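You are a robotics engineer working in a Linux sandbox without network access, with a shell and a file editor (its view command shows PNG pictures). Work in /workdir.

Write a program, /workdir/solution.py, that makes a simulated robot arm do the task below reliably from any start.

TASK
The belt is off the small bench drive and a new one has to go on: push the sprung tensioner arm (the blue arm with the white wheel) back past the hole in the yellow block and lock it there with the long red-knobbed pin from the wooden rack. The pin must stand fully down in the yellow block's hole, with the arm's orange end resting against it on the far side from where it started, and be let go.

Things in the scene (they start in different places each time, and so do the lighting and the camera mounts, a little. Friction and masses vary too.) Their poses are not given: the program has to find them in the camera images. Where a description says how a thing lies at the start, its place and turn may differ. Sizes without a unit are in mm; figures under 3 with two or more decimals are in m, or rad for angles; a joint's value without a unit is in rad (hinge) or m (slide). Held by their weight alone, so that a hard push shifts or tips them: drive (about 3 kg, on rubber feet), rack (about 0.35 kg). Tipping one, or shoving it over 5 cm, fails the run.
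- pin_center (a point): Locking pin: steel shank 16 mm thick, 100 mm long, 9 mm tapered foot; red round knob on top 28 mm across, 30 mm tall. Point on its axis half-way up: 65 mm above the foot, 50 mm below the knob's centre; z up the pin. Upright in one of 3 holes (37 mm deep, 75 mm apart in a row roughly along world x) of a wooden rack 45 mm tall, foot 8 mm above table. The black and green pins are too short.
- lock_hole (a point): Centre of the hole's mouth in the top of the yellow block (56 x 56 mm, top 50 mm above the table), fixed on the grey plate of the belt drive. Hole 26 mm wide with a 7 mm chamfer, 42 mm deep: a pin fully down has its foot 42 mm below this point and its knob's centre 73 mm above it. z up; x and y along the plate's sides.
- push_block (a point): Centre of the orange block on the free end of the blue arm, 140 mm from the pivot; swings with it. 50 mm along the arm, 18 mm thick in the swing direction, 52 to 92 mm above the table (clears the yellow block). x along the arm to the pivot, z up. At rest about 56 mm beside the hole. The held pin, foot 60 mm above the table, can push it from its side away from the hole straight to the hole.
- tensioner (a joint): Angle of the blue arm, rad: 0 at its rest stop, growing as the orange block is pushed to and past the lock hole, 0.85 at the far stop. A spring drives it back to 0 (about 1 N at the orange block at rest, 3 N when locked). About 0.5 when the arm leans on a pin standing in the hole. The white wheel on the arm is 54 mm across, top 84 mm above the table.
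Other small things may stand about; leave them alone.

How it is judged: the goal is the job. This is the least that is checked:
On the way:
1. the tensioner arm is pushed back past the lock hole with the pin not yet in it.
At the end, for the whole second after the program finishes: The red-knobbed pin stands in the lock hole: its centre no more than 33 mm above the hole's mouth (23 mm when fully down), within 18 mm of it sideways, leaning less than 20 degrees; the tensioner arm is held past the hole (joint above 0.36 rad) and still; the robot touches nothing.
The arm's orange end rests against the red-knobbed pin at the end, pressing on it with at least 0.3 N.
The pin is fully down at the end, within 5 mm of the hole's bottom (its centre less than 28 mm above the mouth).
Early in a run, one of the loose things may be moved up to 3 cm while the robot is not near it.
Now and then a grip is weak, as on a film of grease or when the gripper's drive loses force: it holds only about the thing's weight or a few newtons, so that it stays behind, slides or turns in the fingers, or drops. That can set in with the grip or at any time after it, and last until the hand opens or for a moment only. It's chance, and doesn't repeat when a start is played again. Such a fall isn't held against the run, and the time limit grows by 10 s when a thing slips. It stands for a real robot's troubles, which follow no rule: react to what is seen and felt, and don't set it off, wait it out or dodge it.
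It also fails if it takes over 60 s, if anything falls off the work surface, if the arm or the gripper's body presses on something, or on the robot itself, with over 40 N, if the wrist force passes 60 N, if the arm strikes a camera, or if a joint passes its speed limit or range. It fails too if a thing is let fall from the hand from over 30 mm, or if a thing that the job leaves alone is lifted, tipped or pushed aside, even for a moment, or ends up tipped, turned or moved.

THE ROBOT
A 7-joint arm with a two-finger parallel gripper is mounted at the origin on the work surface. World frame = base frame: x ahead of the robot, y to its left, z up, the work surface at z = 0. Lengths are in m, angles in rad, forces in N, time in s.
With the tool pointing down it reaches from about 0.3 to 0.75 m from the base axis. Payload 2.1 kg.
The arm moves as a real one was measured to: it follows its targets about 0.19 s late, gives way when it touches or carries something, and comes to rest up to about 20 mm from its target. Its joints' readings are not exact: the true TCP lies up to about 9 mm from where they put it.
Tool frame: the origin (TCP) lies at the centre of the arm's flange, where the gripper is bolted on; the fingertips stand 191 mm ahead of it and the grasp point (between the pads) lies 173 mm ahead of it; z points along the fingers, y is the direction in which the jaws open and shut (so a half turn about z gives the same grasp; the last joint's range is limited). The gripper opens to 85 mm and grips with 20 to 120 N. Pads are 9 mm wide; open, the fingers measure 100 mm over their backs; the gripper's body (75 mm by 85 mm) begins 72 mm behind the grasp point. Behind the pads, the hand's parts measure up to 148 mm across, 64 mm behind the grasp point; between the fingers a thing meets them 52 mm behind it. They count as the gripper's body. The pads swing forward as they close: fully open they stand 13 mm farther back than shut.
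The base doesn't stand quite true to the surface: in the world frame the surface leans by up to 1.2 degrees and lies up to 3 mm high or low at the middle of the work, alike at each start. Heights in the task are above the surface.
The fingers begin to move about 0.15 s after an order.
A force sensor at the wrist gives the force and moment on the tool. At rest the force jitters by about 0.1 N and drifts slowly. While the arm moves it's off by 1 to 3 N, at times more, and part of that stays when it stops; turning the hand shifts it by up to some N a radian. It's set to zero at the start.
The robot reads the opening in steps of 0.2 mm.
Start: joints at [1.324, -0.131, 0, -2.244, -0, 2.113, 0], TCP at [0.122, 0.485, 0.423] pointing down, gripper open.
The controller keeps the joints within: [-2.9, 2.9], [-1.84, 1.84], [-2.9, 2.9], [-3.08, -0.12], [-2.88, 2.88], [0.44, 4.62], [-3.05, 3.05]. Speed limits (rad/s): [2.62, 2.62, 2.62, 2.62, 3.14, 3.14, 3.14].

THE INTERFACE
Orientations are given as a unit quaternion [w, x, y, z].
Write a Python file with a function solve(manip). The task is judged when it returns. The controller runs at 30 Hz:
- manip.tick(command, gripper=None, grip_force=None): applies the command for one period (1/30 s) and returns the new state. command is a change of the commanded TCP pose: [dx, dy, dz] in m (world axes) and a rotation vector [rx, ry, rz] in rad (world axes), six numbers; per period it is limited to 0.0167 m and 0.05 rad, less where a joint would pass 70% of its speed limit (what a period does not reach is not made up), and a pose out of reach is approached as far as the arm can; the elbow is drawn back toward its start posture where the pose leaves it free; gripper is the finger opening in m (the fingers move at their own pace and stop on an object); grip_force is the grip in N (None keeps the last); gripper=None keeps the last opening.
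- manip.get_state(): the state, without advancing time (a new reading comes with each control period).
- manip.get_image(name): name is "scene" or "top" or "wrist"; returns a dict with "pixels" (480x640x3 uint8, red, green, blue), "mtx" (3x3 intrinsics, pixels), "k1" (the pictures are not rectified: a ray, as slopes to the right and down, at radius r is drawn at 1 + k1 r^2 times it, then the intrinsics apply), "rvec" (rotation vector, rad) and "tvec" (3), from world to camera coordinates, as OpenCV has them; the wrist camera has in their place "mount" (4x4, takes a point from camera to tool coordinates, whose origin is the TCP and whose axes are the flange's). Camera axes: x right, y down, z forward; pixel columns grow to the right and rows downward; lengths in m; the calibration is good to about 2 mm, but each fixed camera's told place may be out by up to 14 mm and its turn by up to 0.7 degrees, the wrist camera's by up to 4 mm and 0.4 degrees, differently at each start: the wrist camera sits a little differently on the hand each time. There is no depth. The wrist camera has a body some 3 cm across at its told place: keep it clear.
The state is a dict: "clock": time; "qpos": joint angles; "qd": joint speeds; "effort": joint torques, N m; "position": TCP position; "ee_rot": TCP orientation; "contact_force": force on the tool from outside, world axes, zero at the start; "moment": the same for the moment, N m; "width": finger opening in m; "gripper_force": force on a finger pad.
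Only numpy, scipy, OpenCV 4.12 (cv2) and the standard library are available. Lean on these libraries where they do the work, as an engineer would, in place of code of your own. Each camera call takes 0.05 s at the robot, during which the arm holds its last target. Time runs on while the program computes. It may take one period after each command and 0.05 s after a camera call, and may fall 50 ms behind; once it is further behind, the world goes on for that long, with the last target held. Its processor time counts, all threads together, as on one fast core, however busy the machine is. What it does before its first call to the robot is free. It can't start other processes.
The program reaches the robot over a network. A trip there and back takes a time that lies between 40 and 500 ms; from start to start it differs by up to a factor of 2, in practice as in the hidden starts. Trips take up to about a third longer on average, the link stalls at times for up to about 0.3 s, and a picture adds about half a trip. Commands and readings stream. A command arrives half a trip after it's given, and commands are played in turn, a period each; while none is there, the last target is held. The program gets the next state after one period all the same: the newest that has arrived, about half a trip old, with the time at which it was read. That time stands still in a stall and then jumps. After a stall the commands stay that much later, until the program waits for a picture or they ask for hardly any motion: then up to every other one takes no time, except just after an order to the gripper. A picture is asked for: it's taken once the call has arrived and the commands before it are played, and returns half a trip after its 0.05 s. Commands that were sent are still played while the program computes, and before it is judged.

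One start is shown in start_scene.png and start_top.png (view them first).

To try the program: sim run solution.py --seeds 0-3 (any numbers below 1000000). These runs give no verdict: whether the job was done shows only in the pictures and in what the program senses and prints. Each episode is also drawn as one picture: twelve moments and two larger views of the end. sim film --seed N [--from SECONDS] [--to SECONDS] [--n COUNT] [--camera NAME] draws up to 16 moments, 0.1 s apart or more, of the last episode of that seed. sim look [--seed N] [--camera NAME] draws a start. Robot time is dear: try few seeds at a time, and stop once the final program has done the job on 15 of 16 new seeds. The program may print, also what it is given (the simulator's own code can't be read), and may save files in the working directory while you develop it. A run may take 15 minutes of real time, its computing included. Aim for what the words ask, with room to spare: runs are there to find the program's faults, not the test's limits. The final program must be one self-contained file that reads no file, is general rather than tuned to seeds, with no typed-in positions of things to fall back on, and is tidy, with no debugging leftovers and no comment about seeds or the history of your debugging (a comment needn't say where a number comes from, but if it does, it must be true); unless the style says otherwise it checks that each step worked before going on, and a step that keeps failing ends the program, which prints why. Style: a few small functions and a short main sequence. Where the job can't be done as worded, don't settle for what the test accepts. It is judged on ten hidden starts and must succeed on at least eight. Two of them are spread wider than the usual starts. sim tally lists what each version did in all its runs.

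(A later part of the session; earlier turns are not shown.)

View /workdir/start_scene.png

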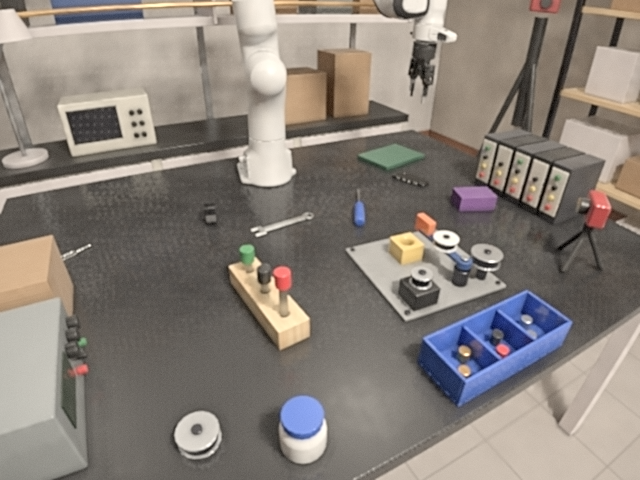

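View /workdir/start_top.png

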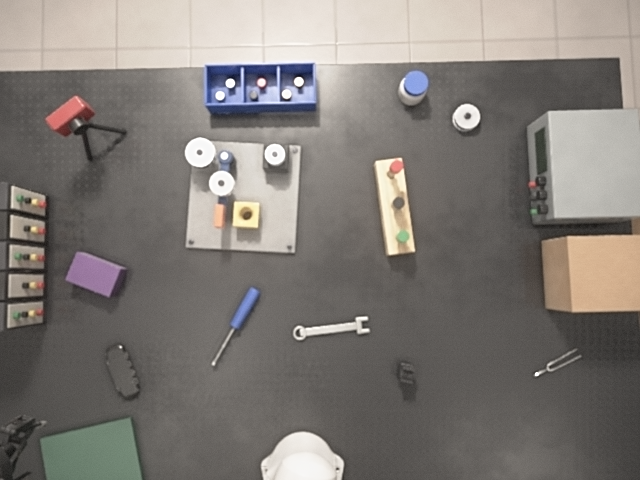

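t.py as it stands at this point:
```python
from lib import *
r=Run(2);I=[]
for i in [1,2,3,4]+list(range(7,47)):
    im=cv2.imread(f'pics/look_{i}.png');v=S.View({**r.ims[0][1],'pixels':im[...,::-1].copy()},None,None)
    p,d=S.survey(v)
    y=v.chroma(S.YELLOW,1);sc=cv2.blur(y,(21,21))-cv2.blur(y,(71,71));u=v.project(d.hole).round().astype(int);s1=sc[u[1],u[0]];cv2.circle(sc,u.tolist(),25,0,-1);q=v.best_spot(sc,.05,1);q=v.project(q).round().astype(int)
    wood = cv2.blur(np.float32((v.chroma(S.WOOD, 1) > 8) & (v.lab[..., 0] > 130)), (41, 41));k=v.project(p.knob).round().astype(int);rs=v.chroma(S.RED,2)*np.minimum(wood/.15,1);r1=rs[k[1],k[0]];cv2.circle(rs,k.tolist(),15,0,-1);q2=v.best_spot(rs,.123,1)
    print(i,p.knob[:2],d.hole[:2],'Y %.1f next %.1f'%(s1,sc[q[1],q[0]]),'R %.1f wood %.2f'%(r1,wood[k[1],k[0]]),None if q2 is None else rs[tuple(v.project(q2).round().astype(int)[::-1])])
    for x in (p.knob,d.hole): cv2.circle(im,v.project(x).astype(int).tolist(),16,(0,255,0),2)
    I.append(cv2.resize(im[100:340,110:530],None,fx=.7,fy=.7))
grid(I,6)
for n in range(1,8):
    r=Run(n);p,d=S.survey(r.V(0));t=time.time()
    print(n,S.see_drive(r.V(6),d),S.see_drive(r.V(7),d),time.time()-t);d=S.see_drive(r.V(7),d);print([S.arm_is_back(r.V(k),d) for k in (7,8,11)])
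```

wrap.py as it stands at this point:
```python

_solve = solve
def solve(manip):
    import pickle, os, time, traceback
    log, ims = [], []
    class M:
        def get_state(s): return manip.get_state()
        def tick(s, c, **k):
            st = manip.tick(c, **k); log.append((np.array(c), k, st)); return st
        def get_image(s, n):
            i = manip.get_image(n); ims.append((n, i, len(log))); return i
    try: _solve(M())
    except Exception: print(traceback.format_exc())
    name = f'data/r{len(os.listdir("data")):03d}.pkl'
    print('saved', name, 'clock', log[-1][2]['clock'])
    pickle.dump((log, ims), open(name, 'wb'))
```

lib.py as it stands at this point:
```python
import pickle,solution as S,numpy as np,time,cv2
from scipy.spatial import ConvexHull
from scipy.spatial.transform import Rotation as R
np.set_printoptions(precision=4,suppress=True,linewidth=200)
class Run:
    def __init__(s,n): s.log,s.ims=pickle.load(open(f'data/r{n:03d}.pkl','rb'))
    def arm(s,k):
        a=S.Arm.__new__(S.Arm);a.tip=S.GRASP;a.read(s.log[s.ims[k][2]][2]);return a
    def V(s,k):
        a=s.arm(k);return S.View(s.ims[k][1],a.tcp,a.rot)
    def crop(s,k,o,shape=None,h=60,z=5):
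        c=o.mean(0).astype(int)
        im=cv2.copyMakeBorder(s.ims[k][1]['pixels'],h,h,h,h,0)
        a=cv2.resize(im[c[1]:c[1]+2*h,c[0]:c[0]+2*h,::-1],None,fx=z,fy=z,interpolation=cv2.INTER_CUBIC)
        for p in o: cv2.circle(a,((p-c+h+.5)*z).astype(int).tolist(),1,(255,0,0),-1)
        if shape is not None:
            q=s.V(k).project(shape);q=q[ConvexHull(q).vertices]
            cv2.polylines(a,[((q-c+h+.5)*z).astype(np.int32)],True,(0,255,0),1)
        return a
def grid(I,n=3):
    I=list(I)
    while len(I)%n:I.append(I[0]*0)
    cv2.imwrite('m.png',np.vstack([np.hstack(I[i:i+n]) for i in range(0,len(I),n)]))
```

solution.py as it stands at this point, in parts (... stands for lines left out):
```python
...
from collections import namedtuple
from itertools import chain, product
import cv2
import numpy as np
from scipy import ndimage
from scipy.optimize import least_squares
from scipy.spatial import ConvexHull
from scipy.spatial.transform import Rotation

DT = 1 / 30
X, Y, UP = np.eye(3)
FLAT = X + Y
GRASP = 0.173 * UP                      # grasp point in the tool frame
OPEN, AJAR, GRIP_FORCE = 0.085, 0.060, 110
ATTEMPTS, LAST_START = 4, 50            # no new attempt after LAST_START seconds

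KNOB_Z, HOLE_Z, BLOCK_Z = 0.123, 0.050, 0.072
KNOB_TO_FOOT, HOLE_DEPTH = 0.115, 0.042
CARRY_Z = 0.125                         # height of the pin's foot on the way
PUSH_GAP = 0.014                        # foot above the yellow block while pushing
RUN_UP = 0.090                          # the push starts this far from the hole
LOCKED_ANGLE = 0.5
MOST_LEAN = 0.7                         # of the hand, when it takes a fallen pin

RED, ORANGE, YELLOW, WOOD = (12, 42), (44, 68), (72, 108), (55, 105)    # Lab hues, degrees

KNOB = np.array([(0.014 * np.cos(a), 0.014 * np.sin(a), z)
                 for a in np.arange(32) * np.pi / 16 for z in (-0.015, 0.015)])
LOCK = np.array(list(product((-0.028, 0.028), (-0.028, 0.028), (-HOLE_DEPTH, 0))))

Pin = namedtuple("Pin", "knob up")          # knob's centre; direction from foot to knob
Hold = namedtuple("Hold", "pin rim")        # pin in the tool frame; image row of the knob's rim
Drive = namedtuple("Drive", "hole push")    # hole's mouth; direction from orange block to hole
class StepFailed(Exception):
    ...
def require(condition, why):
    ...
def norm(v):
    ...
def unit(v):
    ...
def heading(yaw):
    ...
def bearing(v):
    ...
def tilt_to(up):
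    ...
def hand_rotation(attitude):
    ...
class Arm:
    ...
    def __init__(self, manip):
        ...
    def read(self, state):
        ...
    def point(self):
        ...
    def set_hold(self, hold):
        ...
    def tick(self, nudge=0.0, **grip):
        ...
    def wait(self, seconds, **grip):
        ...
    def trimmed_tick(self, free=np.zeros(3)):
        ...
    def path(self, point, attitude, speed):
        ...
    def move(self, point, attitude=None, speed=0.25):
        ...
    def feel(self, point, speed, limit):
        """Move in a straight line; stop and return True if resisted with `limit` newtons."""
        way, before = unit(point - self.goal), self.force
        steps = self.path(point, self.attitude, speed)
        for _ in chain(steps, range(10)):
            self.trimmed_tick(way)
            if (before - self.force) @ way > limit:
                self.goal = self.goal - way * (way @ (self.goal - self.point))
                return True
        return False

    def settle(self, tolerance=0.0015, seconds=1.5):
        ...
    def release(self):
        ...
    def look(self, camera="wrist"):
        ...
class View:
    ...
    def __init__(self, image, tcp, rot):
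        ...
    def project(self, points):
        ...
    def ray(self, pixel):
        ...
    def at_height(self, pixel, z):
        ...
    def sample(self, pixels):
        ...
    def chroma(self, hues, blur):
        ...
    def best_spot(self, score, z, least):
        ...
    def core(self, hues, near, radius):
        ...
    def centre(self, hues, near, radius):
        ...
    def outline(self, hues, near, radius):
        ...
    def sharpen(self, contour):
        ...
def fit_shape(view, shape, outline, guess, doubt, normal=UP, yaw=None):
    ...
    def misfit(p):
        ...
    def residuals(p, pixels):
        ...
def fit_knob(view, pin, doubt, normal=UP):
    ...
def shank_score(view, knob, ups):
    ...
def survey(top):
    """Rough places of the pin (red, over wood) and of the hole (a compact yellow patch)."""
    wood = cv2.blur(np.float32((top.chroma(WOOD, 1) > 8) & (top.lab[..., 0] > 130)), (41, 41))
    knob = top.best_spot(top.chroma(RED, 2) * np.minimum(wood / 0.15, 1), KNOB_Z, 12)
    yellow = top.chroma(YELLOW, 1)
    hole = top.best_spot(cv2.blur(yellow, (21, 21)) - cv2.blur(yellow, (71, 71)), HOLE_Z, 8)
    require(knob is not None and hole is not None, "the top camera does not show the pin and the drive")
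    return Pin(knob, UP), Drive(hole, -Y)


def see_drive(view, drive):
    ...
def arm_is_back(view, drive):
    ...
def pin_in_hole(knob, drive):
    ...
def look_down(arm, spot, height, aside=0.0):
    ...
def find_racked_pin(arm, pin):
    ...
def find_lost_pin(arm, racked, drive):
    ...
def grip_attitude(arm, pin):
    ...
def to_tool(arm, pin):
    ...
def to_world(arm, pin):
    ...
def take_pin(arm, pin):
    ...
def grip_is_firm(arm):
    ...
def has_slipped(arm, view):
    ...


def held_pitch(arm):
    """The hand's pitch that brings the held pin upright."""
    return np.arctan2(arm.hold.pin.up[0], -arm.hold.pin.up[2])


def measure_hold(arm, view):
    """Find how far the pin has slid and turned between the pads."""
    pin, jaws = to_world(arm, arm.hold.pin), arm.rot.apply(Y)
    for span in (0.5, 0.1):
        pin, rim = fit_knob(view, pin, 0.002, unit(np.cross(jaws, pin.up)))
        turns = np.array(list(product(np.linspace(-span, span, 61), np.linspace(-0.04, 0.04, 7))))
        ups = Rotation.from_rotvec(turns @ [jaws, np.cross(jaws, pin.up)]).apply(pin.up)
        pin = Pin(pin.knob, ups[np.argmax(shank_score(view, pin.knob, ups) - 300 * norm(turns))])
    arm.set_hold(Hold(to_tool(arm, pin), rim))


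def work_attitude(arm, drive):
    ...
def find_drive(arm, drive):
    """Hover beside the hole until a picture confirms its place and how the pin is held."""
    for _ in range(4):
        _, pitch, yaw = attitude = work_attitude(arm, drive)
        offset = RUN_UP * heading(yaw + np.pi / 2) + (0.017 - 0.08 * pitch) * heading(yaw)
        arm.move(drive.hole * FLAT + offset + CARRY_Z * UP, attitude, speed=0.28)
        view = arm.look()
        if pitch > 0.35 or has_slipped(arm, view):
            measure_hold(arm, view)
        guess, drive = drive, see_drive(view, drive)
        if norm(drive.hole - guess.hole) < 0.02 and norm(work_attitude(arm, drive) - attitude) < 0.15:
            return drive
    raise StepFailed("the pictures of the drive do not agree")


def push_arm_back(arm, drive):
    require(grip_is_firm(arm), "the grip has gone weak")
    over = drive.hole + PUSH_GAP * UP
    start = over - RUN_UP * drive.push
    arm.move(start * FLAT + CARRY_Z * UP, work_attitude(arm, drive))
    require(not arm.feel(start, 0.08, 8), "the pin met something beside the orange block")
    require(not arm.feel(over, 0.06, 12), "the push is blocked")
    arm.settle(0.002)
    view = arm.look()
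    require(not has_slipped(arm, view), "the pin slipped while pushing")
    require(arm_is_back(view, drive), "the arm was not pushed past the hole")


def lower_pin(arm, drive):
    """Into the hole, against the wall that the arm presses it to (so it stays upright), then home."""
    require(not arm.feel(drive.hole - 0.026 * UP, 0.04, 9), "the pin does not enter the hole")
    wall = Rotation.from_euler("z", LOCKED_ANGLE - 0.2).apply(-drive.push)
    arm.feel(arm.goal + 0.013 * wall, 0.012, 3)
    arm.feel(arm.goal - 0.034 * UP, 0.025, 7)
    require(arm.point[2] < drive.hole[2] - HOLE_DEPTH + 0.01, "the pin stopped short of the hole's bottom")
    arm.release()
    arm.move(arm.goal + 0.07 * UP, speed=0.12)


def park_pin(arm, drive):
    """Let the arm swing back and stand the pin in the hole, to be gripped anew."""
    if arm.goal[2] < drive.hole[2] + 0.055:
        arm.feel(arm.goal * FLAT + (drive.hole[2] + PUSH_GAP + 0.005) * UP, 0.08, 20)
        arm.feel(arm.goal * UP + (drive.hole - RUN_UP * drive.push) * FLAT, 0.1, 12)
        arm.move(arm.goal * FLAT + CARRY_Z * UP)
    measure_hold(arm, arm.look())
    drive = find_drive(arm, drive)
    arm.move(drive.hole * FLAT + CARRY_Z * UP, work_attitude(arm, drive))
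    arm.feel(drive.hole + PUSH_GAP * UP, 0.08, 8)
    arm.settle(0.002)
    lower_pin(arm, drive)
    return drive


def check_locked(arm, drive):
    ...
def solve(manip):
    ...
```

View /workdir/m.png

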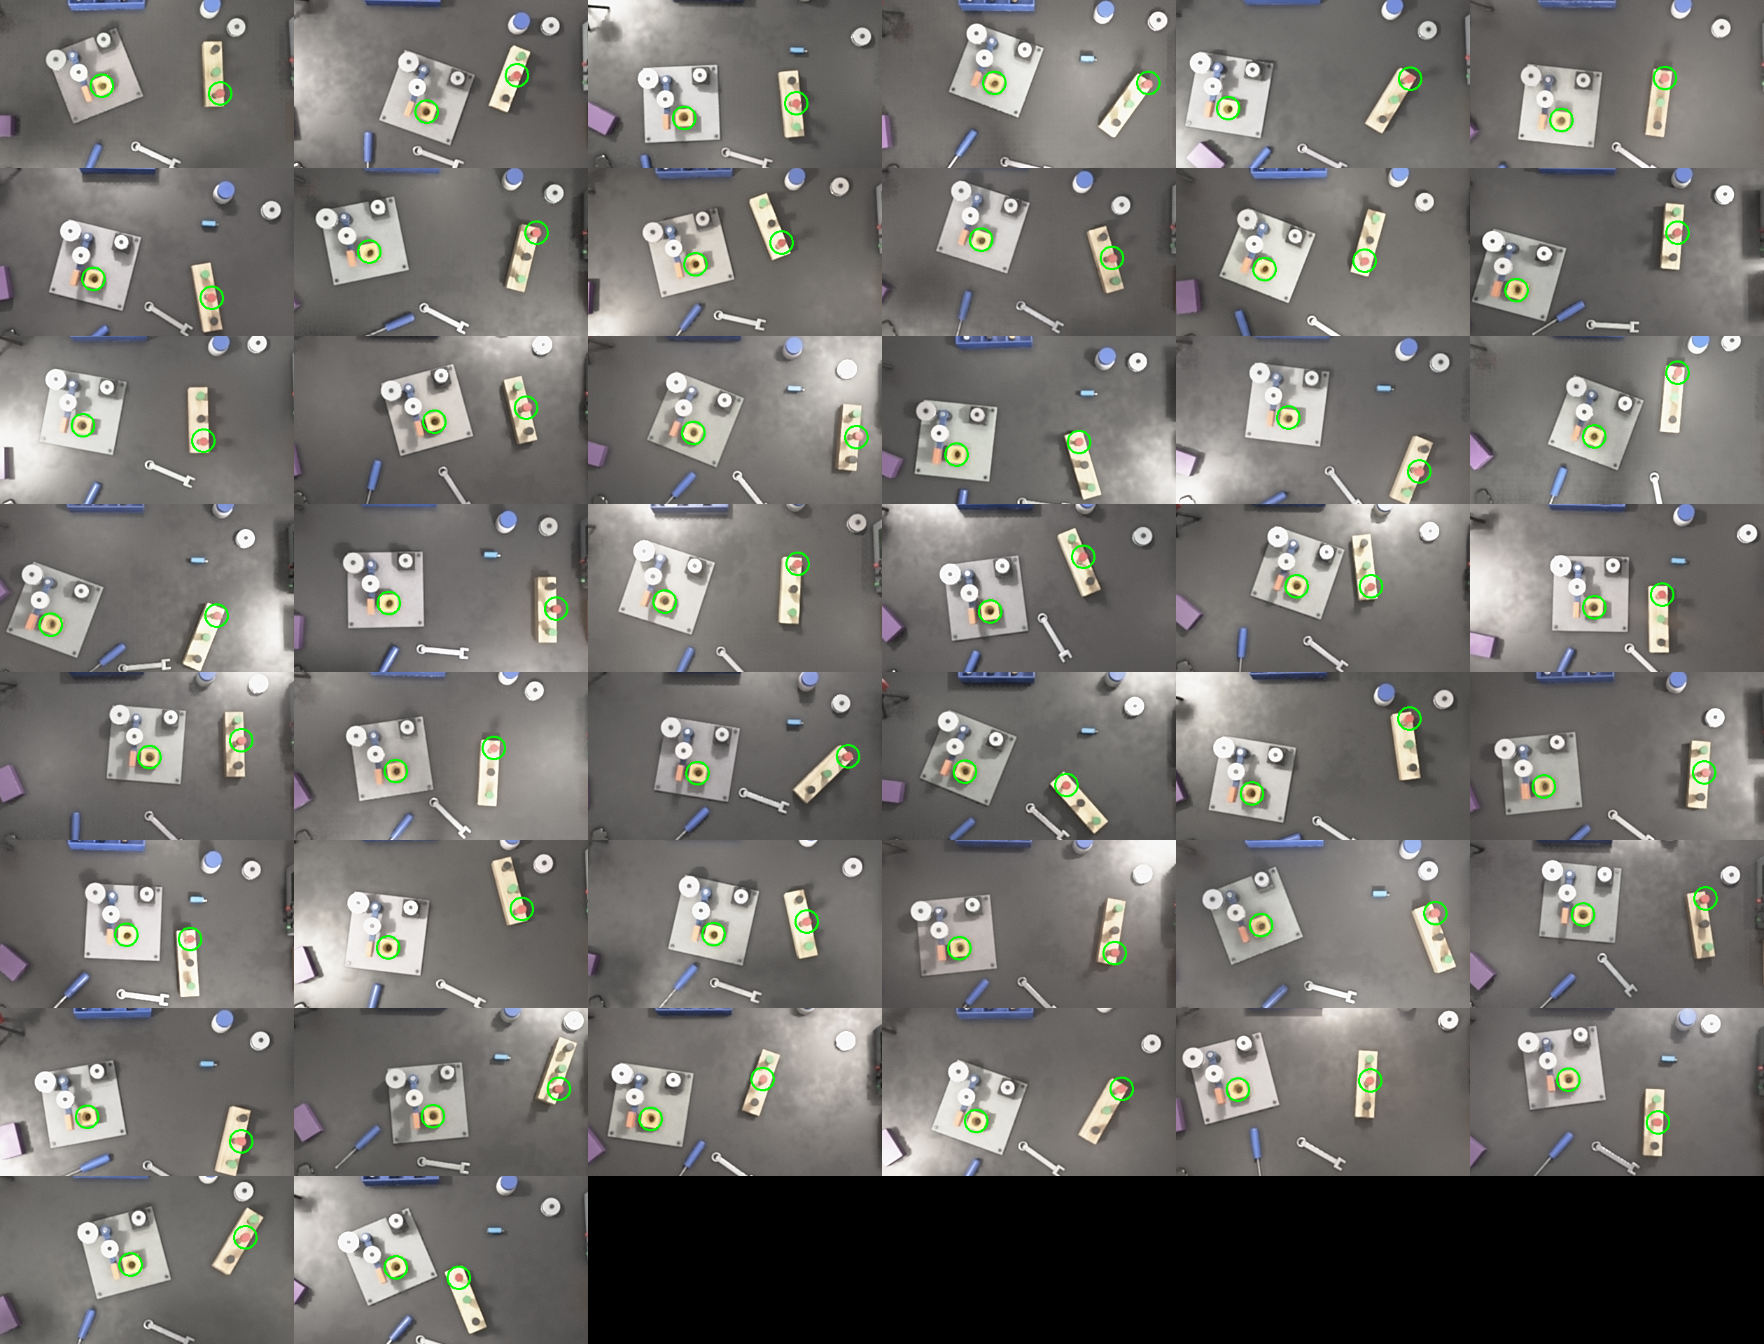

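```bash
cd /workdir; python3 - <<'E'
s=open('solution.py').read()
s=s.replace('''    yellow = top.chroma(YELLOW, 1)
    hole = top.best_spot(cv2.blur(yellow, (21, 21)) - cv2.blur(yellow, (71, 71)), HOLE_Z, 8)
''','''    yellow = top.chroma(YELLOW, 1)
    plate = cv2.blur(np.float32((norm(top.lab[..., 1:]) < 9) & (top.lab[..., 0] > 140)), (61, 61))
    hole = top.best_spot(cv2.blur(yellow, (21, 21)) * np.minimum(0.3 + 2 * plate, 1), HOLE_Z, 10)
''').replace("(a compact yellow patch)","(yellow, on the grey plate)").replace("RED, ORANGE, YELLOW, WOOD = (12, 42)","RED, ORANGE, YELLOW, WOOD = (17, 40)")
open('solution.py','w').write(s)
s=open('t.py').read()
s=s.replace("sc=cv2.blur(y,(21,21))-cv2.blur(y,(71,71))","pl=cv2.blur(np.float32((S.norm(v.lab[..., 1:]) < 9) & (v.lab[..., 0] > 140)), (61, 61));sc=cv2.blur(y,(21,21))*np.minimum(.3+2*pl,1)")
s=s[:s.index('for n in range(1,8)')]
open('t.py','w').write(s)
E
python3 t.py; cat >> wrap.py <<'E'

def _trace(name):
    f = globals()[name]
    def g(arm, *a):
        r = f(arm, *a)
        with np.printoptions(precision=4, suppress=True):
            print(f"{arm.state['clock']:5.1f} {name} tip {arm.point} w {arm.state['width']:.4f}", r if r is not None else '', (arm.hold.pin.knob - GRASP, arm.hold.pin.up, round(float(arm.hold.rim),1)) if arm.hold and name in ('take_pin','measure_hold') else '')
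        return r
    globals()[name] = g
for _n in 'find_racked_pin find_lost_pin take_pin measure_hold find_drive push_arm_back lower_pin park_pin check_locked'.split(): _trace(_n)
_feel = Arm.feel
def _f(self, *a):
    r = _feel(self, *a)
    if r: print(f"{self.state['clock']:5.1f}   felt", a[1:], self.point.round(4))
    return r
Arm.feel = _f
E
bash dev.sh 7-9
```

```text
1 [ 0.5009 -0.2629] [0.5397 0.1183] Y 28.7 next 10.3 R 37.9 wood 0.52 13.324104
2 [ 0.5583 -0.2739] [0.4528 0.0161] Y 25.0 next 8.0 R 42.5 wood 0.56 8.852833
3 [ 0.4709 -0.2246] [0.4343 0.1379] Y 28.3 next 4.4 R 41.7 wood 0.58 10.793545
4 [ 0.5287 -0.4084] [0.5508 0.0852] Y 28.6 next 11.8 R 30.5 wood 0.18 24.912584
7 [ 0.5464 -0.3086] [0.4701 0.2854] Y 23.4 next 10.2 R 42.9 wood 0.33 11.166531
8 [ 0.5513 -0.1857] [0.4277 0.1543] Y 26.4 next 13.8 R 33.1 wood 0.45 10.861217
9 [ 0.3879 -0.2325] [0.4579 0.1471] Y 28.6 next 5.0 R 44.9 wood 0.55 12.199509
10 [ 0.5903 -0.3368] [0.5487 0.2078] Y 30.6 next 10.9 R 41.2 wood 0.32 17.197258
11 [ 0.5603 -0.1816] [0.5085 0.0997] Y 27.6 next 9.3 R 40.7 wood 0.55 10.547512
12 [ 0.5113 -0.294 ] [0.5897 0.1249] Y 27.0 next 5.1 R 35.3 wood 0.51 12.315251
13 [ 0.503  -0.1644] [0.491  0.1633] Y 29.0 next 7.2 R 36.1 wood 0.58 17.267511
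14 [ 0.5928 -0.2268] [0.4237 0.3039] Y 31.2 next 17.3 R 37.4 wood 0.57 17.002634
15 [ 0.4646 -0.2091] [0.5316 0.1843] Y 22.9 next 4.9 R 39.7 wood 0.53 8.797303
16 [ 0.5687 -0.3051] [ 0.5393 -0.0112] Y 27.8 next 9.8 R 36.6 wood 0.51 16.709183
17 [ 0.4736 -0.4143] [0.504  0.1068] Y 26.7 next 12.5 R 24.4 wood 0.52 19.505392
18 [ 0.4628 -0.1894] [0.4335 0.2104] Y 31.1 next 18.5 R 35.1 wood 0.49 20.372534
19 [ 0.3687 -0.3291] [0.5555 0.0827] Y 24.3 next 8.8 R 36.5 wood 0.51 12.221943
20 [ 0.683 -0.23 ] [0.4909 0.0436] Y 28.6 next 11.3 R 25.1 wood 0.15 11.6881695
21 [ 0.4441 -0.2498] [0.4281 0.2876] Y 28.7 next 20.5 R 26.1 wood 0.16 18.220087
22 [ 0.463  -0.3942] [0.4977 0.1421] Y 29.9 next 13.2 R 38.7 wood 0.41 12.190832
23 [ 0.6084 -0.234 ] [0.5036 0.2032] Y 23.1 next 7.3 R 40.7 wood 0.39 10.20037
24 [ 0.6315 -0.2082] [0.4686 0.0978] Y 27.1 next 4.3 R 42.3 wood 0.53 10.735065
25 [ 0.5358 -0.1852] [0.5525 0.0545] Y 27.6 next 12.8 R 37.5 wood 0.45 17.387318
26 [ 0.5116 -0.1756] [0.4815 0.0437] Y 25.7 next 4.6 R 44.0 wood 0.48 8.712853
27 [ 0.5771 -0.3319] [ 0.5386 -0.0417] Y 25.7 next 10.8 R 34.0 wood 0.51 17.409977
28 [ 0.5577 -0.2013] [0.4972 0.1186] Y 24.2 next 10.0 R 29.5 wood 0.23 18.22982
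29 [ 0.5269 -0.3887] [0.4896 0.0929] Y 27.0 next 5.0 R 44.5 wood 0.31 18.84218
30 [ 0.4417 -0.1494] [0.4961 0.1821] Y 28.0 next 6.9 R 43.9 wood 0.54 16.06814
31 [ 0.6494 -0.3107] [0.4241 0.2057] Y 26.7 next 4.8 R 46.5 wood 0.35 14.927033
32 [ 0.4758 -0.3056] [0.4475 0.2127] Y 28.7 next 17.0 R 30.8 wood 0.59 18.219524
33 [ 0.4853 -0.1682] [0.5096 0.0363] Y 22.9 next 11.3 R 35.5 wood 0.22 18.595186
34 [ 0.578  -0.2901] [0.4695 0.1446] Y 26.2 next 7.3 R 44.1 wood 0.49 7.1405926
35 [ 0.5386 -0.26  ] [0.512  0.0386] Y 24.9 next 9.6 R 36.6 wood 0.52 13.51754
36 [ 0.4387 -0.2997] [0.4683 0.2009] Y 27.8 next 11.3 R 38.3 wood 0.46 16.641333
37 [ 0.5624 -0.3882] [0.5432 0.1748] Y 27.1 next 11.2 R 33.1 wood 0.34 16.327608
38 [ 0.6087 -0.3156] [0.5768 0.0801] Y 25.4 next 7.4 R 39.6 wood 0.33 11.153185
39 [ 0.3753 -0.3229] [0.4653 0.1681] Y 27.1 next 7.3 R 39.8 wood 0.50 8.62777
40 [ 0.5377 -0.4045] [ 0.4641 -0.0051] Y 27.8 next 14.3 R 38.0 wood 0.49 19.657404
41 [ 0.5728 -0.1223] [0.46   0.2502] Y 28.5 next 11.9 R 31.4 wood 0.61 24.607512
42 [ 0.5394 -0.3258] [0.4508 0.1424] Y 24.0 next 6.3 R 39.4 wood 0.35 9.322215
43 [ 0.567 -0.184] [0.5591 0.2527] Y 29.1 next 10.3 R 38.5 wood 0.61 25.62722
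44 [ 0.4372 -0.1602] [0.5898 0.1297] Y 22.9 next 6.5 R 40.8 wood 0.58 14.883107
45 [ 0.6013 -0.3461] [0.5305 0.0195] Y 27.4 next 13.1 R 38.4 wood 0.57 14.021937
46 [ 0.4781 -0.089 ] [0.5231 0.1184] Y 26.1 next 7.0 R 41.3 wood 0.53 7.1369524
seed 7: ran (27.45 s, 0.09 s of it while the program computed)
  peaks (forces smoothed over 0.04 s; joint_speed as a share of its limit): {'wrist_N': 8.62, 'joint_speed': 0.35}
  printed:
      4.3 find_racked_pin tip [ 0.4438 -0.2335  0.2217] w 0.0855 Pin(knob=array([ 0.4101, -0.242 ,  0.123 ]), up=array([0., 0., 1.])) 
     10.5 take_pin tip [ 0.4144 -0.2418  0.0722] w 0.0246  (array([ 0.0002,  0.0024, -0.0006]), array([-0.0046,  0.    , -1.    ]), 347.0)
     13.8 find_drive tip [0.4533 0.2344 0.1193] w 0.0246 Drive(hole=array([0.4558, 0.1295, 0.0502]), push=array([ 0.0494, -0.9988, -0.    ])) 
     18.6 push_arm_back tip [0.4549 0.1298 0.064 ] w 0.0246  
     22.9   felt (0.025, 7) [0.4519 0.1365 0.0092]
     24.8 lower_pin tip [0.462  0.1459 0.1623] w 0.0850  
     26.1 check_locked tip [0.5044 0.1459 0.2105] w 0.0850  
    The tensioner is locked.
    saved data/r008.pkl clock 26.0583
seed 8: ran (32.23 s, 0.09 s of it while the program computed)
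  peaks (forces smoothed over 0.04 s; joint_speed as a share of its limit): {'wrist_N': 8.51, 'joint_speed': 0.54}
  printed:
      5.0 find_racked_pin tip [ 0.6582 -0.3687  0.2148] w 0.0855 Pin(knob=array([ 0.6133, -0.3651,  0.123 ]), up=array([0., 0., 1.])) 
     12.2 take_pin tip [ 0.6211 -0.3702  0.0488] w 0.0251  (array([ 0.0027,  0.003 , -0.0026]), array([ 0.001, -0.   , -1.   ]), 354.9)
     17.5 find_drive tip [0.5331 0.2506 0.1208] w 0.0251 Drive(hole=array([0.571 , 0.1756, 0.0502]), push=array([ 0.474 , -0.8805, -0.    ])) 
     23.1 push_arm_back tip [0.5734 0.1757 0.0643] w 0.0251  
     27.5   felt (0.025, 7) [0.5645 0.1828 0.0098]
     29.3 lower_pin tip [0.561  0.1837 0.1415] w 0.0850  
     30.8 check_locked tip [0.6032 0.2003 0.2135] w 0.0850  
    The tensioner is locked.
    saved data/r010.pkl clock 30.7917
seed 9: ran (30.49 s, 0.22 s of it while the program computed)
  peaks (forces smoothed over 0.04 s; joint_speed as a share of its limit): {'wrist_N': 6.49, 'joint_speed': 0.37}
  printed:
      4.5 find_racked_pin tip [ 0.6298 -0.1949  0.2139] w 0.0855 Pin(knob=array([ 0.5727, -0.2078,  0.123 ]), up=array([0., 0., 1.])) 
     12.5 take_pin tip [ 0.5781 -0.2028  0.0661] w 0.0248  (array([-0.0013, -0.0012, -0.0034]), array([ 0.0031, -0.    , -1.    ]), 348.2)
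     16.4 find_drive tip [0.5028 0.1615 0.1234] w 0.0248 Drive(hole=array([0.5478, 0.0841, 0.0504]), push=array([ 0.466 , -0.8848, -0.    ])) 
     21.7 push_arm_back tip [0.5486 0.0839 0.0641] w 0.0248  
     25.9   felt (0.025, 7) [0.5418 0.0927 0.0097]
     27.7 lower_pin tip [0.5492 0.0938 0.1605] w 0.0850  
     29.1 check_locked tip [0.5872 0.1077 0.2139] w 0.0850  
    The tensioner is locked.
    saved data/r009.pkl clock 29.0583
seed 7 drawn, picture: /workdir/pics/film_11_7.png
seed 8 drawn, picture: /workdir/pics/film_11_8.png
seed 9 drawn, picture: /workdir/pics/film_11_9.png
3 run
```

```bash
cd /workdir; cat > t.py <<'E'
from lib import *
I=[]
for n in (8,9,10):
    r=Run(n)
    I+= [r.ims[k][1]['pixels'][40:400,140:500,::-1] for k in (3,4,-3,-2,-1)]
    t0=r.ims[-2][2]
    for c,k,s in r.log[t0:t0+200:6]:
        a=S.Arm.__new__(S.Arm);a.tip=np.array([0,0,.287]);a.read(s);print(round(s['clock'],2),a.point,s['contact_force'].round(1),s['moment'].round(2),round(s['width'],4))
    print()
grid(I,5)
E
python3 t.py
```

View /workdir/m.png

```text
18.64 [0.4537 0.1319 0.0645] [-0.6  0.5 -1.2] [ 1.02  0.05 -0.03] 0.0246
18.84 [0.4537 0.132  0.0645] [-0.4  0.5 -1.2] [ 1.02  0.06 -0.04] 0.0246
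19.04 [0.4538 0.1318 0.0643] [-0.6  0.2 -0.4] [ 0.98  0.23 -0.04] 0.0246
19.25 [0.453  0.1313 0.0611] [-0.7  0.1  0. ] [ 0.98  0.22 -0.03] 0.0246
19.43 [0.4517 0.1305 0.056 ] [-1.  -0.  -0.5] [ 0.94  0.26 -0.03] 0.0246
19.65 [0.4512 0.13   0.0477] [-1.3  0.3 -0.4] [ 0.99  0.35 -0.02] 0.0246
19.84 [0.4522 0.1301 0.039 ] [-1.1  1.  -0.7] [ 0.97  0.35 -0.04] 0.0246
20.04 [0.453  0.13   0.0318] [-1.2  0.3 -0.7] [ 1.05  0.38 -0.04] 0.0246
20.25 [0.4528 0.13   0.0295] [-1.2  0.6 -0.5] [ 1.03  0.4  -0.03] 0.0246
20.44 [0.453  0.1299 0.0294] [-1.8  0.5 -0.1] [ 1.05  0.51 -0.03] 0.0246
20.64 [0.4531 0.13   0.0272] [-1.9  1.1 -0. ] [ 1.26  0.63 -0.03] 0.0246
20.85 [0.4531 0.1303 0.0249] [-1.4  0.5 -0.2] [ 0.99  0.48 -0.04] 0.0246
21.05 [0.453  0.1308 0.0246] [-1.4 -0.3 -0.6] [ 0.85  0.42 -0.03] 0.0246
21.25 [0.4526 0.1324 0.0246] [-1.2 -0.  -0.7] [ 0.84  0.4  -0.04] 0.0246
21.43 [0.4522 0.1341 0.0247] [-1.3 -0.3 -0.9] [ 0.83  0.39 -0.04] 0.0246
21.65 [0.4517 0.1358 0.0246] [-1.2 -0.  -1.5] [ 0.83  0.38 -0.04] 0.0246
21.84 [0.4517 0.1364 0.0247] [-1.2 -0.2 -1.2] [ 0.82  0.39 -0.03] 0.0246
22.04 [0.4517 0.1364 0.0247] [-1.3 -0.3 -1. ] [ 0.81  0.41 -0.04] 0.0246
22.25 [0.4512 0.1377 0.0245] [-1.1 -1.9 -0.3] [ 0.14  0.35 -0.03] 0.0246
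22.45 [0.4512 0.1379 0.0232] [-1.  -2.7  0.2] [-0.11  0.43 -0.01] 0.0246
22.63 [0.4511 0.1381 0.0191] [-0.9 -3.3  0.5] [-0.37  0.47 -0.  ] 0.0246
22.85 [0.4507 0.1384 0.0124] [-1.8 -3.3  0.5] [-0.64  0.5  -0.  ] 0.0246
23.05 [0.4511 0.1387 0.0097] [-3.6 -5.5  7.3] [-1.08  1.21  0.02] 0.0246
23.24 [0.4513 0.1387 0.0098] [-3.4 -5.3  5.4] [-1.07  1.2   0.02] 0.0246
23.45 [0.4543 0.1411 0.0102] [-0.2 -2.3 -0.4] [-0.   -0.02 -0.02] 0.0429
23.64 [0.4549 0.1419 0.0104] [-0.4 -2.3 -0.1] [-0.01 -0.   -0.01] 0.0601
23.83 [0.4549 0.1419 0.0104] [-0.4 -2.5  0. ] [-0.02  0.   -0.01] 0.0776
24.04 [0.455  0.142  0.0104] [-0.3 -2.5 -0.3] [-0.02  0.   -0.02] 0.085
24.25 [0.4549 0.1422 0.0104] [-0.2 -2.4 -0.2] [-0.01 -0.01 -0.01] 0.085
24.44 [0.4586 0.1436 0.014 ] [-0.7 -3.  -0. ] [-0.01  0.   -0.02] 0.085
24.63 [0.4633 0.1452 0.0308] [-1.  -2.4 -0.1] [-0.02  0.01 -0.02] 0.085
24.85 [0.4649 0.1455 0.0575] [-0.7 -1.8  0.7] [-0.02  0.02 -0.02] 0.085
25.04 [0.4655 0.1456 0.0738] [-1.3 -2.9 -0.2] [-0.03  0.06 -0.02] 0.085
25.24 [0.4767 0.1464 0.0856] [-1.  -2.8  0.6] [-0.02  0.11 -0.02] 0.085

21.67 [0.5506 0.084  0.0618] [-2.7  0.9 -1. ] [0.85 0.59 0.03] 0.0248
21.87 [0.5506 0.084  0.0618] [-2.9  1.  -1.1] [0.84 0.59 0.03] 0.0248
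22.07 [0.5506 0.084  0.0617] [-2.7  0.8 -0.9] [0.82 0.6  0.03] 0.0248
22.27 [0.5495 0.0838 0.0595] [-3.3  0.7 -0.5] [0.74 0.64 0.03] 0.0248
22.46 [0.5463 0.0833 0.053 ] [-2.5  0.2  0.3] [0.76 0.62 0.02] 0.0248
22.67 [0.5428 0.0826 0.0444] [-2.9  0.2 -1.3] [0.73 0.64 0.01] 0.0248
22.87 [0.5436 0.0826 0.0355] [-3.1  0.2 -0.9] [0.73 0.68 0.01] 0.0248
23.07 [0.5454 0.0827 0.0275] [-3.  -0.2 -0.4] [0.73 0.68 0.01] 0.0248
23.27 [0.5464 0.0829 0.0241] [-3.5  0.6 -0.7] [ 0.84  0.86 -0.  ] 0.0248
23.47 [0.5466 0.083  0.024 ] [-3.9  0.7 -0.8] [ 0.77  0.97 -0.  ] 0.0248
23.67 [0.5475 0.0839 0.0233] [-3.6  0.7 -0.8] [0.73 0.89 0.  ] 0.0248
23.86 [0.5483 0.0852 0.0224] [-3.7 -0.2 -1.3] [0.63 0.9  0.01] 0.0248
24.07 [0.5488 0.0868 0.0222] [-3.7 -0.1 -1.3] [0.62 0.85 0.01] 0.0248
24.27 [0.5489 0.0879 0.0223] [-3.6 -0.1 -1.3] [0.55 0.91 0.02] 0.0248
24.46 [0.5488 0.0888 0.0222] [-3.6 -0.2 -0.9] [0.54 0.96 0.01] 0.0248
24.67 [0.5486 0.0899 0.0213] [-3.6 -0.3 -0.5] [0.55 0.93 0.02] 0.0248
24.87 [0.5485 0.0901 0.0205] [-3.6  0.2 -0.7] [0.56 0.91 0.02] 0.0248
25.07 [0.5485 0.0901 0.0201] [-3.9  0.  -0.5] [0.55 0.93 0.02] 0.0248
25.27 [0.5478 0.091  0.0186] [-3.6 -0.5 -0.9] [0.43 0.82 0.02] 0.0248
25.47 [0.5465 0.0924 0.0155] [-2.9 -0.8 -0.2] [0.31 0.67 0.03] 0.0248
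25.67 [0.5453 0.0926 0.0115] [-2.5  0.2 -0.6] [0.55 0.57 0.02] 0.0248
25.87 [0.5438 0.0928 0.0073] [-4.5 -0.3  8.4] [0.58 0.92 0.03] 0.0248
26.07 [0.5442 0.0932 0.0073] [-4.  -0.3  5.8] [0.48 1.04 0.03] 0.0248
26.25 [0.5441 0.0931 0.0073] [-2.1 -0.5 -1. ] [0.29 0.22 0.03] 0.0297
26.47 [0.5465 0.0935 0.0079] [-0.8 -1.3  0.2] [0.02 0.01 0.03] 0.0491
26.67 [0.5467 0.0936 0.0079] [-1.2 -1.7 -0.2] [0.01 0.01 0.03] 0.067
26.87 [0.5468 0.0936 0.008 ] [-1.1 -1.5 -0. ] [0.02 0.02 0.03] 0.0846
27.07 [0.5468 0.0936 0.008 ] [-1.2 -1.6 -0.1] [0.01 0.01 0.03] 0.085
27.27 [0.5471 0.0936 0.0085] [-1.2 -1.5 -0.5] [0.02 0.02 0.04] 0.085
27.47 [0.5521 0.0945 0.0194] [-0.4 -2.  -0. ] [0.01 0.02 0.03] 0.085
27.66 [0.5537 0.095  0.0413] [-0.9 -1.7 -0.4] [0.   0.04 0.03] 0.085
27.86 [0.5541 0.0953 0.0653] [-1.9 -1.5 -0.4] [0.   0.04 0.03] 0.085
28.07 [0.5562 0.0957 0.0789] [-2.1 -1.6 -1.2] [-0.02  0.11  0.03] 0.085
28.27 [0.5735 0.101  0.0961] [-1.  -1.7 -0.6] [-0.02  0.05  0.03] 0.085

23.08 [0.5695 0.1765 0.0626] [-3.7  5.2 -0.9] [ 0.88  0.54 -0.06] 0.0251
23.28 [0.5695 0.1765 0.0626] [-3.5  5.2 -1. ] [ 0.88  0.54 -0.05] 0.0251
23.48 [0.5695 0.1765 0.0626] [-3.4  4.9 -0.5] [ 0.84  0.57 -0.05] 0.0251
23.68 [0.5674 0.1758 0.0601] [-3.4  5.   0.1] [ 0.76  0.56 -0.06] 0.0251
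23.88 [0.5632 0.1745 0.0528] [-3.7  4.  -0.6] [ 0.68  0.59 -0.06] 0.0251
24.08 [0.5629 0.1743 0.0435] [-4.5  4.   0.1] [ 0.66  0.67 -0.07] 0.0251
24.27 [0.5647 0.1747 0.0346] [-3.9  4.5  0. ] [ 0.65  0.68 -0.07] 0.0251
24.48 [0.5662 0.1751 0.027 ] [-3.7  4.5 -0. ] [ 0.63  0.67 -0.07] 0.0251
24.68 [0.5669 0.1753 0.0242] [-4.   4.4 -0.3] [ 0.6   0.72 -0.06] 0.0251
24.88 [0.567  0.1754 0.0243] [-4.3  4.5 -0.4] [ 0.54  0.78 -0.06] 0.0251
25.08 [0.5674 0.1754 0.0239] [-4.5  4.9 -0.1] [ 0.69  0.87 -0.06] 0.0251
25.27 [0.5676 0.1758 0.0235] [-4.1  4.7 -0.2] [ 0.56  0.77 -0.07] 0.0251
25.48 [0.5676 0.1771 0.0225] [-4.1  4.8 -0.5] [ 0.54  0.69 -0.05] 0.0251
25.68 [0.5669 0.1788 0.0216] [-3.6  4.  -0.2] [ 0.56  0.67 -0.06] 0.0251
25.88 [0.5662 0.1804 0.0207] [-3.7  4.1 -0.3] [ 0.56  0.66 -0.06] 0.0251
26.06 [0.5655 0.1817 0.02  ] [-3.8  4.3  0. ] [ 0.58  0.63 -0.06] 0.0251
26.28 [0.5653 0.1821 0.0197] [-3.9  4.4 -0.3] [ 0.61  0.64 -0.05] 0.0251
26.48 [0.5653 0.1821 0.0197] [-3.9  4.5 -0.3] [ 0.61  0.65 -0.06] 0.0251
26.67 [0.5653 0.1822 0.0198] [-3.5  4.6 -0.6] [ 0.63  0.55 -0.06] 0.0251
26.88 [0.5637 0.1842 0.0186] [-2.8  2.7  0.4] [-0.22  0.19 -0.04] 0.0251
27.08 [0.5626 0.1839 0.0164] [-2.8  2.5  0.2] [ 0.09  0.29 -0.04] 0.0251
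27.28 [0.561  0.1836 0.012 ] [-1.8  2.8  0. ] [-0.06 -0.02 -0.04] 0.0251
27.48 [0.5607 0.1835 0.0082] [-2.7  2.6  7.2] [-0.05  0.14 -0.05] 0.0251
27.68 [0.5611 0.1839 0.0082] [-2.9  2.2  6.4] [-0.25  0.39 -0.04] 0.0251
27.88 [0.5614 0.184  0.0084] [-2.7  1.6  2.1] [-0.46  0.22 -0.04] 0.0251
28.07 [0.5603 0.184  0.0077] [-2.2  2.7 -0. ] [-0.01  0.06 -0.05] 0.0353
28.28 [0.5603 0.184  0.0077] [-2.   2.5  0.1] [-0.    0.02 -0.04] 0.0541
28.48 [0.5603 0.184  0.0077] [-1.9  2.4  0.1] [ 0.    0.03 -0.05] 0.0713
28.68 [0.5603 0.184  0.0077] [-1.9  2.5  0. ] [-0.    0.02 -0.04] 0.085
28.88 [0.5603 0.1841 0.0077] [-1.9  2.3 -0. ] [-0.    0.02 -0.04] 0.085
29.07 [0.5619 0.1845 0.0108] [-2.   2.6 -1.3] [-0.01  0.04 -0.04] 0.085
29.27 [0.5642 0.1854 0.0276] [-1.7  2.9 -0.3] [-0.01  0.03 -0.05] 0.085
29.48 [0.5639 0.1855 0.0536] [-2.   2.2 -0.6] [-0.01  0.03 -0.05] 0.085
29.68 [0.5639 0.1857 0.0733] [-2.4  2.1  0.5] [-0.02  0.06 -0.05] 0.085
```

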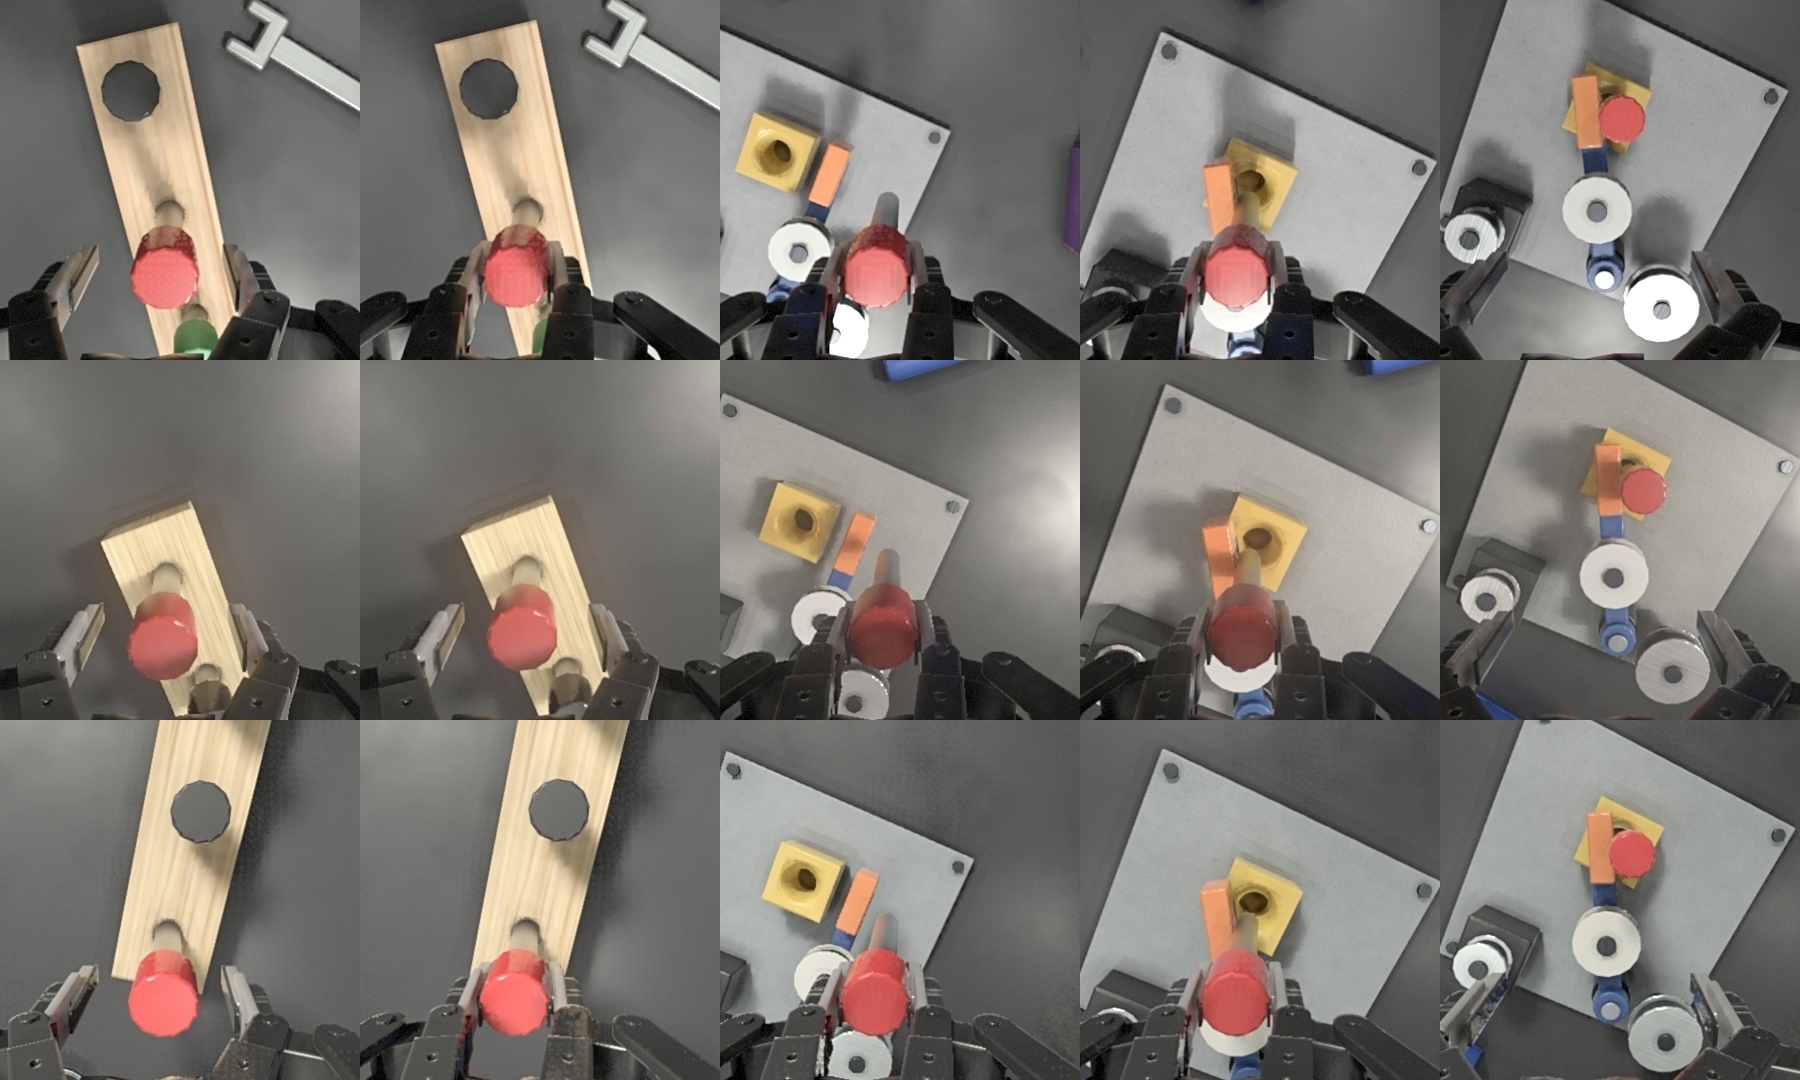

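```bash
cd /workdir; python3 - <<'E'
s=open('solution.py').read()
s=s.replace('''"the push is blocked")
    arm.settle(0.002)
''','''"the push is blocked")
''')
s=s.replace('''    require(not arm.feel(drive.hole - 0.026 * UP, 0.04, 9), "the pin does not enter the hole")
''','''    arm.feel(drive.hole + 0.002 * UP, 0.05, 8)
    arm.settle(0.002)
    require(not arm.feel(drive.hole - 0.026 * UP, 0.04, 9), "the pin does not enter the hole")
''').replace("arm.goal + 0.013 * wall, 0.012, 3","arm.goal + 0.022 * wall, 0.018, 3")
s=s.replace('''    arm.feel(drive.hole + PUSH_GAP * UP, 0.08, 8)
    arm.settle(0.002)
''','')
s=s.replace("        steps = self.path(point, self.attitude, speed)\n        for _ in chain(steps, range(10)):","        for _ in chain(self.path(point, self.attitude, speed), range(LAG)):").replace("DT = 1 / 30\n","DT = 1 / 30\nLAG = 10                                # periods that the arm runs behind its goal\n")
open('solution.py','w').write(s)
w=open('wrap.py').read()
w=w.replace('''            st = manip.tick(c, **k)''','''            if FAULT and _T[0] is not None:
                _T[0] += 1; n = _T[0] - FAULT[1]
                if n == 0: k = dict(gripper=FAULT[2]); print('INJECTED at', log[-1][2]['clock'])
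                if n == FAULT[3]: k = dict(gripper=0.0)
            st = manip.tick(c, **k)''').replace('''name = f'data/r{len(os.listdir("data")):03d}.pkl\'''','''n = 0
    while True:
        name = f'data/r{n:03d}.pkl'
        try:
            if n: open(name, 'x').close(); break
        except FileExistsError: pass
        n += 1''').replace("        r = f(arm, *a)\n","        if FAULT and FAULT[0] == name and _T[0] is None: _T[0] = 0\n        r = f(arm, *a)\n")
w+='''
_T = [None]
_sh = Arm.set_hold
def _g(self, h):
    if h and FAULT and FAULT[0] == 'grip' and _T[0] is None: _T[0] = 0
    _sh(self, h)
Arm.set_hold = _g
'''
open('wrap.py','w').write(w)
E
cat > dev.sh <<'E'
f=dev_$1.py; (cat solution.py wrap.py; echo "FAULT = ${2:-None}") > $f; sim run $f --seeds $1; rm $f
E
bash dev.sh 10 "('find_drive',25,0.05,14)" > o1 & bash dev.sh 11 "('push_arm_back',110,0.05,14)" > o2 & bash dev.sh 12 "('grip',1,0.04,40)" > o3; wait; cat o1 o2 o3
```

```text
seed 10: stopped at 60.00 s: out of time (60.0 s, 0.48 s of it while the program computed)
  peaks (forces smoothed over 0.04 s; joint_speed as a share of its limit): {'wrist_N': 12.37, 'joint_speed': 0.62}
  printed:
      5.1 find_racked_pin tip [ 0.5571 -0.3202  0.213 ] w 0.0855 Pin(knob=array([ 0.5156, -0.3348,  0.123 ]), up=array([0., 0., 1.])) 
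     11.9 take_pin tip [ 0.5199 -0.3395  0.0726] w 0.0252  (array([ 0.0028,  0.0031, -0.003 ]), array([ 0.0014, -0.    , -1.    ]), 355.9)
    INJECTED at 12.6833
    Attempt 1 failed at 13.8 s: the pin has left the fingers.
     18.7 find_lost_pin tip [ 0.64   -0.0521  0.238 ] w 0.0850 Pin(knob=array([ 0.5905, -0.0023,  0.0352]), up=array([0.2053, 0.9258, 0.3173])) 
     27.3 take_pin tip [ 0.5702 -0.0957  0.0517] w 0.0234  (array([-0.0019,  0.0014,  0.0038]), array([ 0.5145, -0.    , -0.8575]), 315.3)
     30.5 measure_hold tip [0.4647 0.1429 0.1168] w 0.0234  (array([-0.0032,  0.0009,  0.01  ]), array([ 0.2662,  0.0791, -0.9607]), 327.6)
     32.5 find_drive tip [0.5479 0.173  0.1192] w 0.0234 Drive(hole=array([0.5872, 0.0746, 0.0521]), push=array([ 0.0469, -0.9989, -0.    ])) 
    Attempt 2 failed at 36.8 s: the arm was not pushed past the hole.
     40.1 measure_hold tip [0.5523 0.1647 0.1303] w 0.0234  (array([-0.0033,  0.0007,  0.0116]), array([ 0.5622,  0.1446, -0.8142]), 327.0)
     42.1 measure_hold tip [0.4936 0.0754 0.122 ] w 0.0234  (array([-0.0027,  0.0018,  0.0109]), array([ 0.5826,  0.1577, -0.7973]), 327.6)
     42.1 find_drive tip [0.4936 0.0754 0.122 ] w 0.0234 Drive(hole=array([0.5846, 0.0848, 0.0522]), push=array([ 0.0874, -0.9962, -0.    ])) 
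     49.6   felt (0.025, 7) [0.5829 0.0988 0.0138]
     51.4 lower_pin tip [0.5835 0.119  0.1723] w 0.0850  
     51.4 park_pin tip [0.5835 0.119  0.1723] w 0.0850 Drive(hole=array([0.5846, 0.0848, 0.0522]), push=array([ 0.0874, -0.9962, -0.    ])) 
     55.9 find_lost_pin tip [0.6677 0.1509 0.2427] w 0.0850 Pin(knob=array([0.5958, 0.1039, 0.1352]), up=array([0.1023, 0.1754, 0.9792])) 
seed 10 drawn, picture: /workdir/pics/film_12_10.png
1 run
seed 11: ran (56.86 s, 0.29 s of it while the program computed)
  peaks (forces smoothed over 0.04 s; joint_speed as a share of its limit): {'wrist_N': 15.88, 'joint_speed': 0.44}
  printed:
      4.0 find_racked_pin tip [ 0.5469 -0.1679  0.2176] w 0.0855 Pin(knob=array([ 0.5257, -0.1744,  0.123 ]), up=array([0., 0., 1.])) 
     10.5 take_pin tip [ 0.5259 -0.1724  0.0604] w 0.0239  (array([-0.0001, -0.0002, -0.0029]), array([ 0.0004, -0.    , -1.    ]), 349.6)
     14.7 find_drive tip [0.5224 0.2775 0.1169] w 0.0239 Drive(hole=array([0.5086, 0.186 , 0.0498]), push=array([-0.1031, -0.9947, -0.    ])) 
    INJECTED at 18.375
    Attempt 1 failed at 18.9 s: the pin slipped while pushing.
    Attempt 2 failed at 19.8 s: the pin has left the fingers.
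     24.8 find_lost_pin tip [0.4519 0.3153 0.2425] w 0.0850 Pin(knob=array([0.4134, 0.2611, 0.0178]), up=array([-0.97  ,  0.215 ,  0.1132])) 
     35.8 take_pin tip [0.509  0.2398 0.0508] w 0.0220  (array([ 0.0029, -0.0001,  0.0037]), array([ 0.6865,  0.    , -0.7272]), 333.3)
     39.7 measure_hold tip [0.4045 0.166  0.1163] w 0.0220  (array([ 0.0016, -0.0005,  0.0049]), array([ 0.6766,  0.0133, -0.7362]), 338.0)
     39.7 find_drive tip [0.4045 0.166  0.1163] w 0.0220 Drive(hole=array([0.5032, 0.1965, 0.0518]), push=array([-0.0415, -0.9991, -0.    ])) 
     44.5 push_arm_back tip [0.4998 0.2055 0.0655] w 0.0220  
     49.3   felt (0.018, 3) [0.5031 0.2014 0.0235]
     50.7   felt (0.025, 7) [0.5037 0.2017 0.0154]
     52.5 lower_pin tip [0.52   0.1919 0.1512] w 0.0850  
     55.4 check_locked tip [0.5266 0.2374 0.213 ] w 0.0850  
    The tensioner is locked.
    saved data/r011.pkl clock 55.3583
seed 11 drawn, picture: /workdir/pics/film_13_11.png
1 run
seed 12: ran (60.21 s, 0.23 s of it while the program computed)
  peaks (forces smoothed over 0.04 s; joint_speed as a share of its limit): {'wrist_N': 2.85, 'joint_speed': 0.43}
  printed:
      4.9 find_racked_pin tip [ 0.6528 -0.2374  0.2131] w 0.0855 Pin(knob=array([ 0.6103, -0.2555,  0.123 ]), up=array([0., 0., 1.])) 
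    INJECTED at 9.65
     11.3 take_pin tip [ 0.6123 -0.2538  0.072 ] w 0.0291  (array([ 0.0023,  0.0016, -0.0069]), array([-0.0009, -0.    , -1.    ]), 360.7)
    Attempt 1 failed at 11.5 s: the pin has left the fingers.
     15.9 find_lost_pin tip [ 0.6594 -0.3214  0.2366] w 0.0850 Pin(knob=array([ 0.6055, -0.2554,  0.1479]), up=array([-0.0372,  0.0484,  0.9981])) 
    Attempt 2 failed at 22.4 s: the red patch is not shaped like the knob.
     27.0 find_lost_pin tip [ 0.6611 -0.323   0.241 ] w 0.0850 Pin(knob=array([ 0.6047, -0.2553,  0.1493]), up=array([-0.0305,  0.0529,  0.9981])) 
    Attempt 3 failed at 37.5 s: the red patch is not shaped like the knob.
     42.0 find_lost_pin tip [ 0.6668 -0.3266  0.238 ] w 0.0850 Pin(knob=array([ 0.6057, -0.256 ,  0.1492]), up=array([-0.0464,  0.2632,  0.9636])) 
     50.9 take_pin tip [ 0.62   -0.2832  0.0837] w 0.0180  (array([ 0.0154,  0.0056, -0.0027]), array([-0.002,  0.   , -1.   ]), 344.5)
     54.8 find_drive tip [0.4245 0.3696 0.1239] w 0.0180 Drive(hole=array([0.4235, 0.2788, 0.0503]), push=array([ 0.0209, -0.9998, -0.    ])) 
    Attempt 4 failed at 58.8 s: the arm was not pushed past the hole.
    Giving up: no attempts or time left.
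    saved data/r012.pkl clock 58.8
seed 12 drawn, picture: /workdir/pics/film_14_12.png
1 run
```

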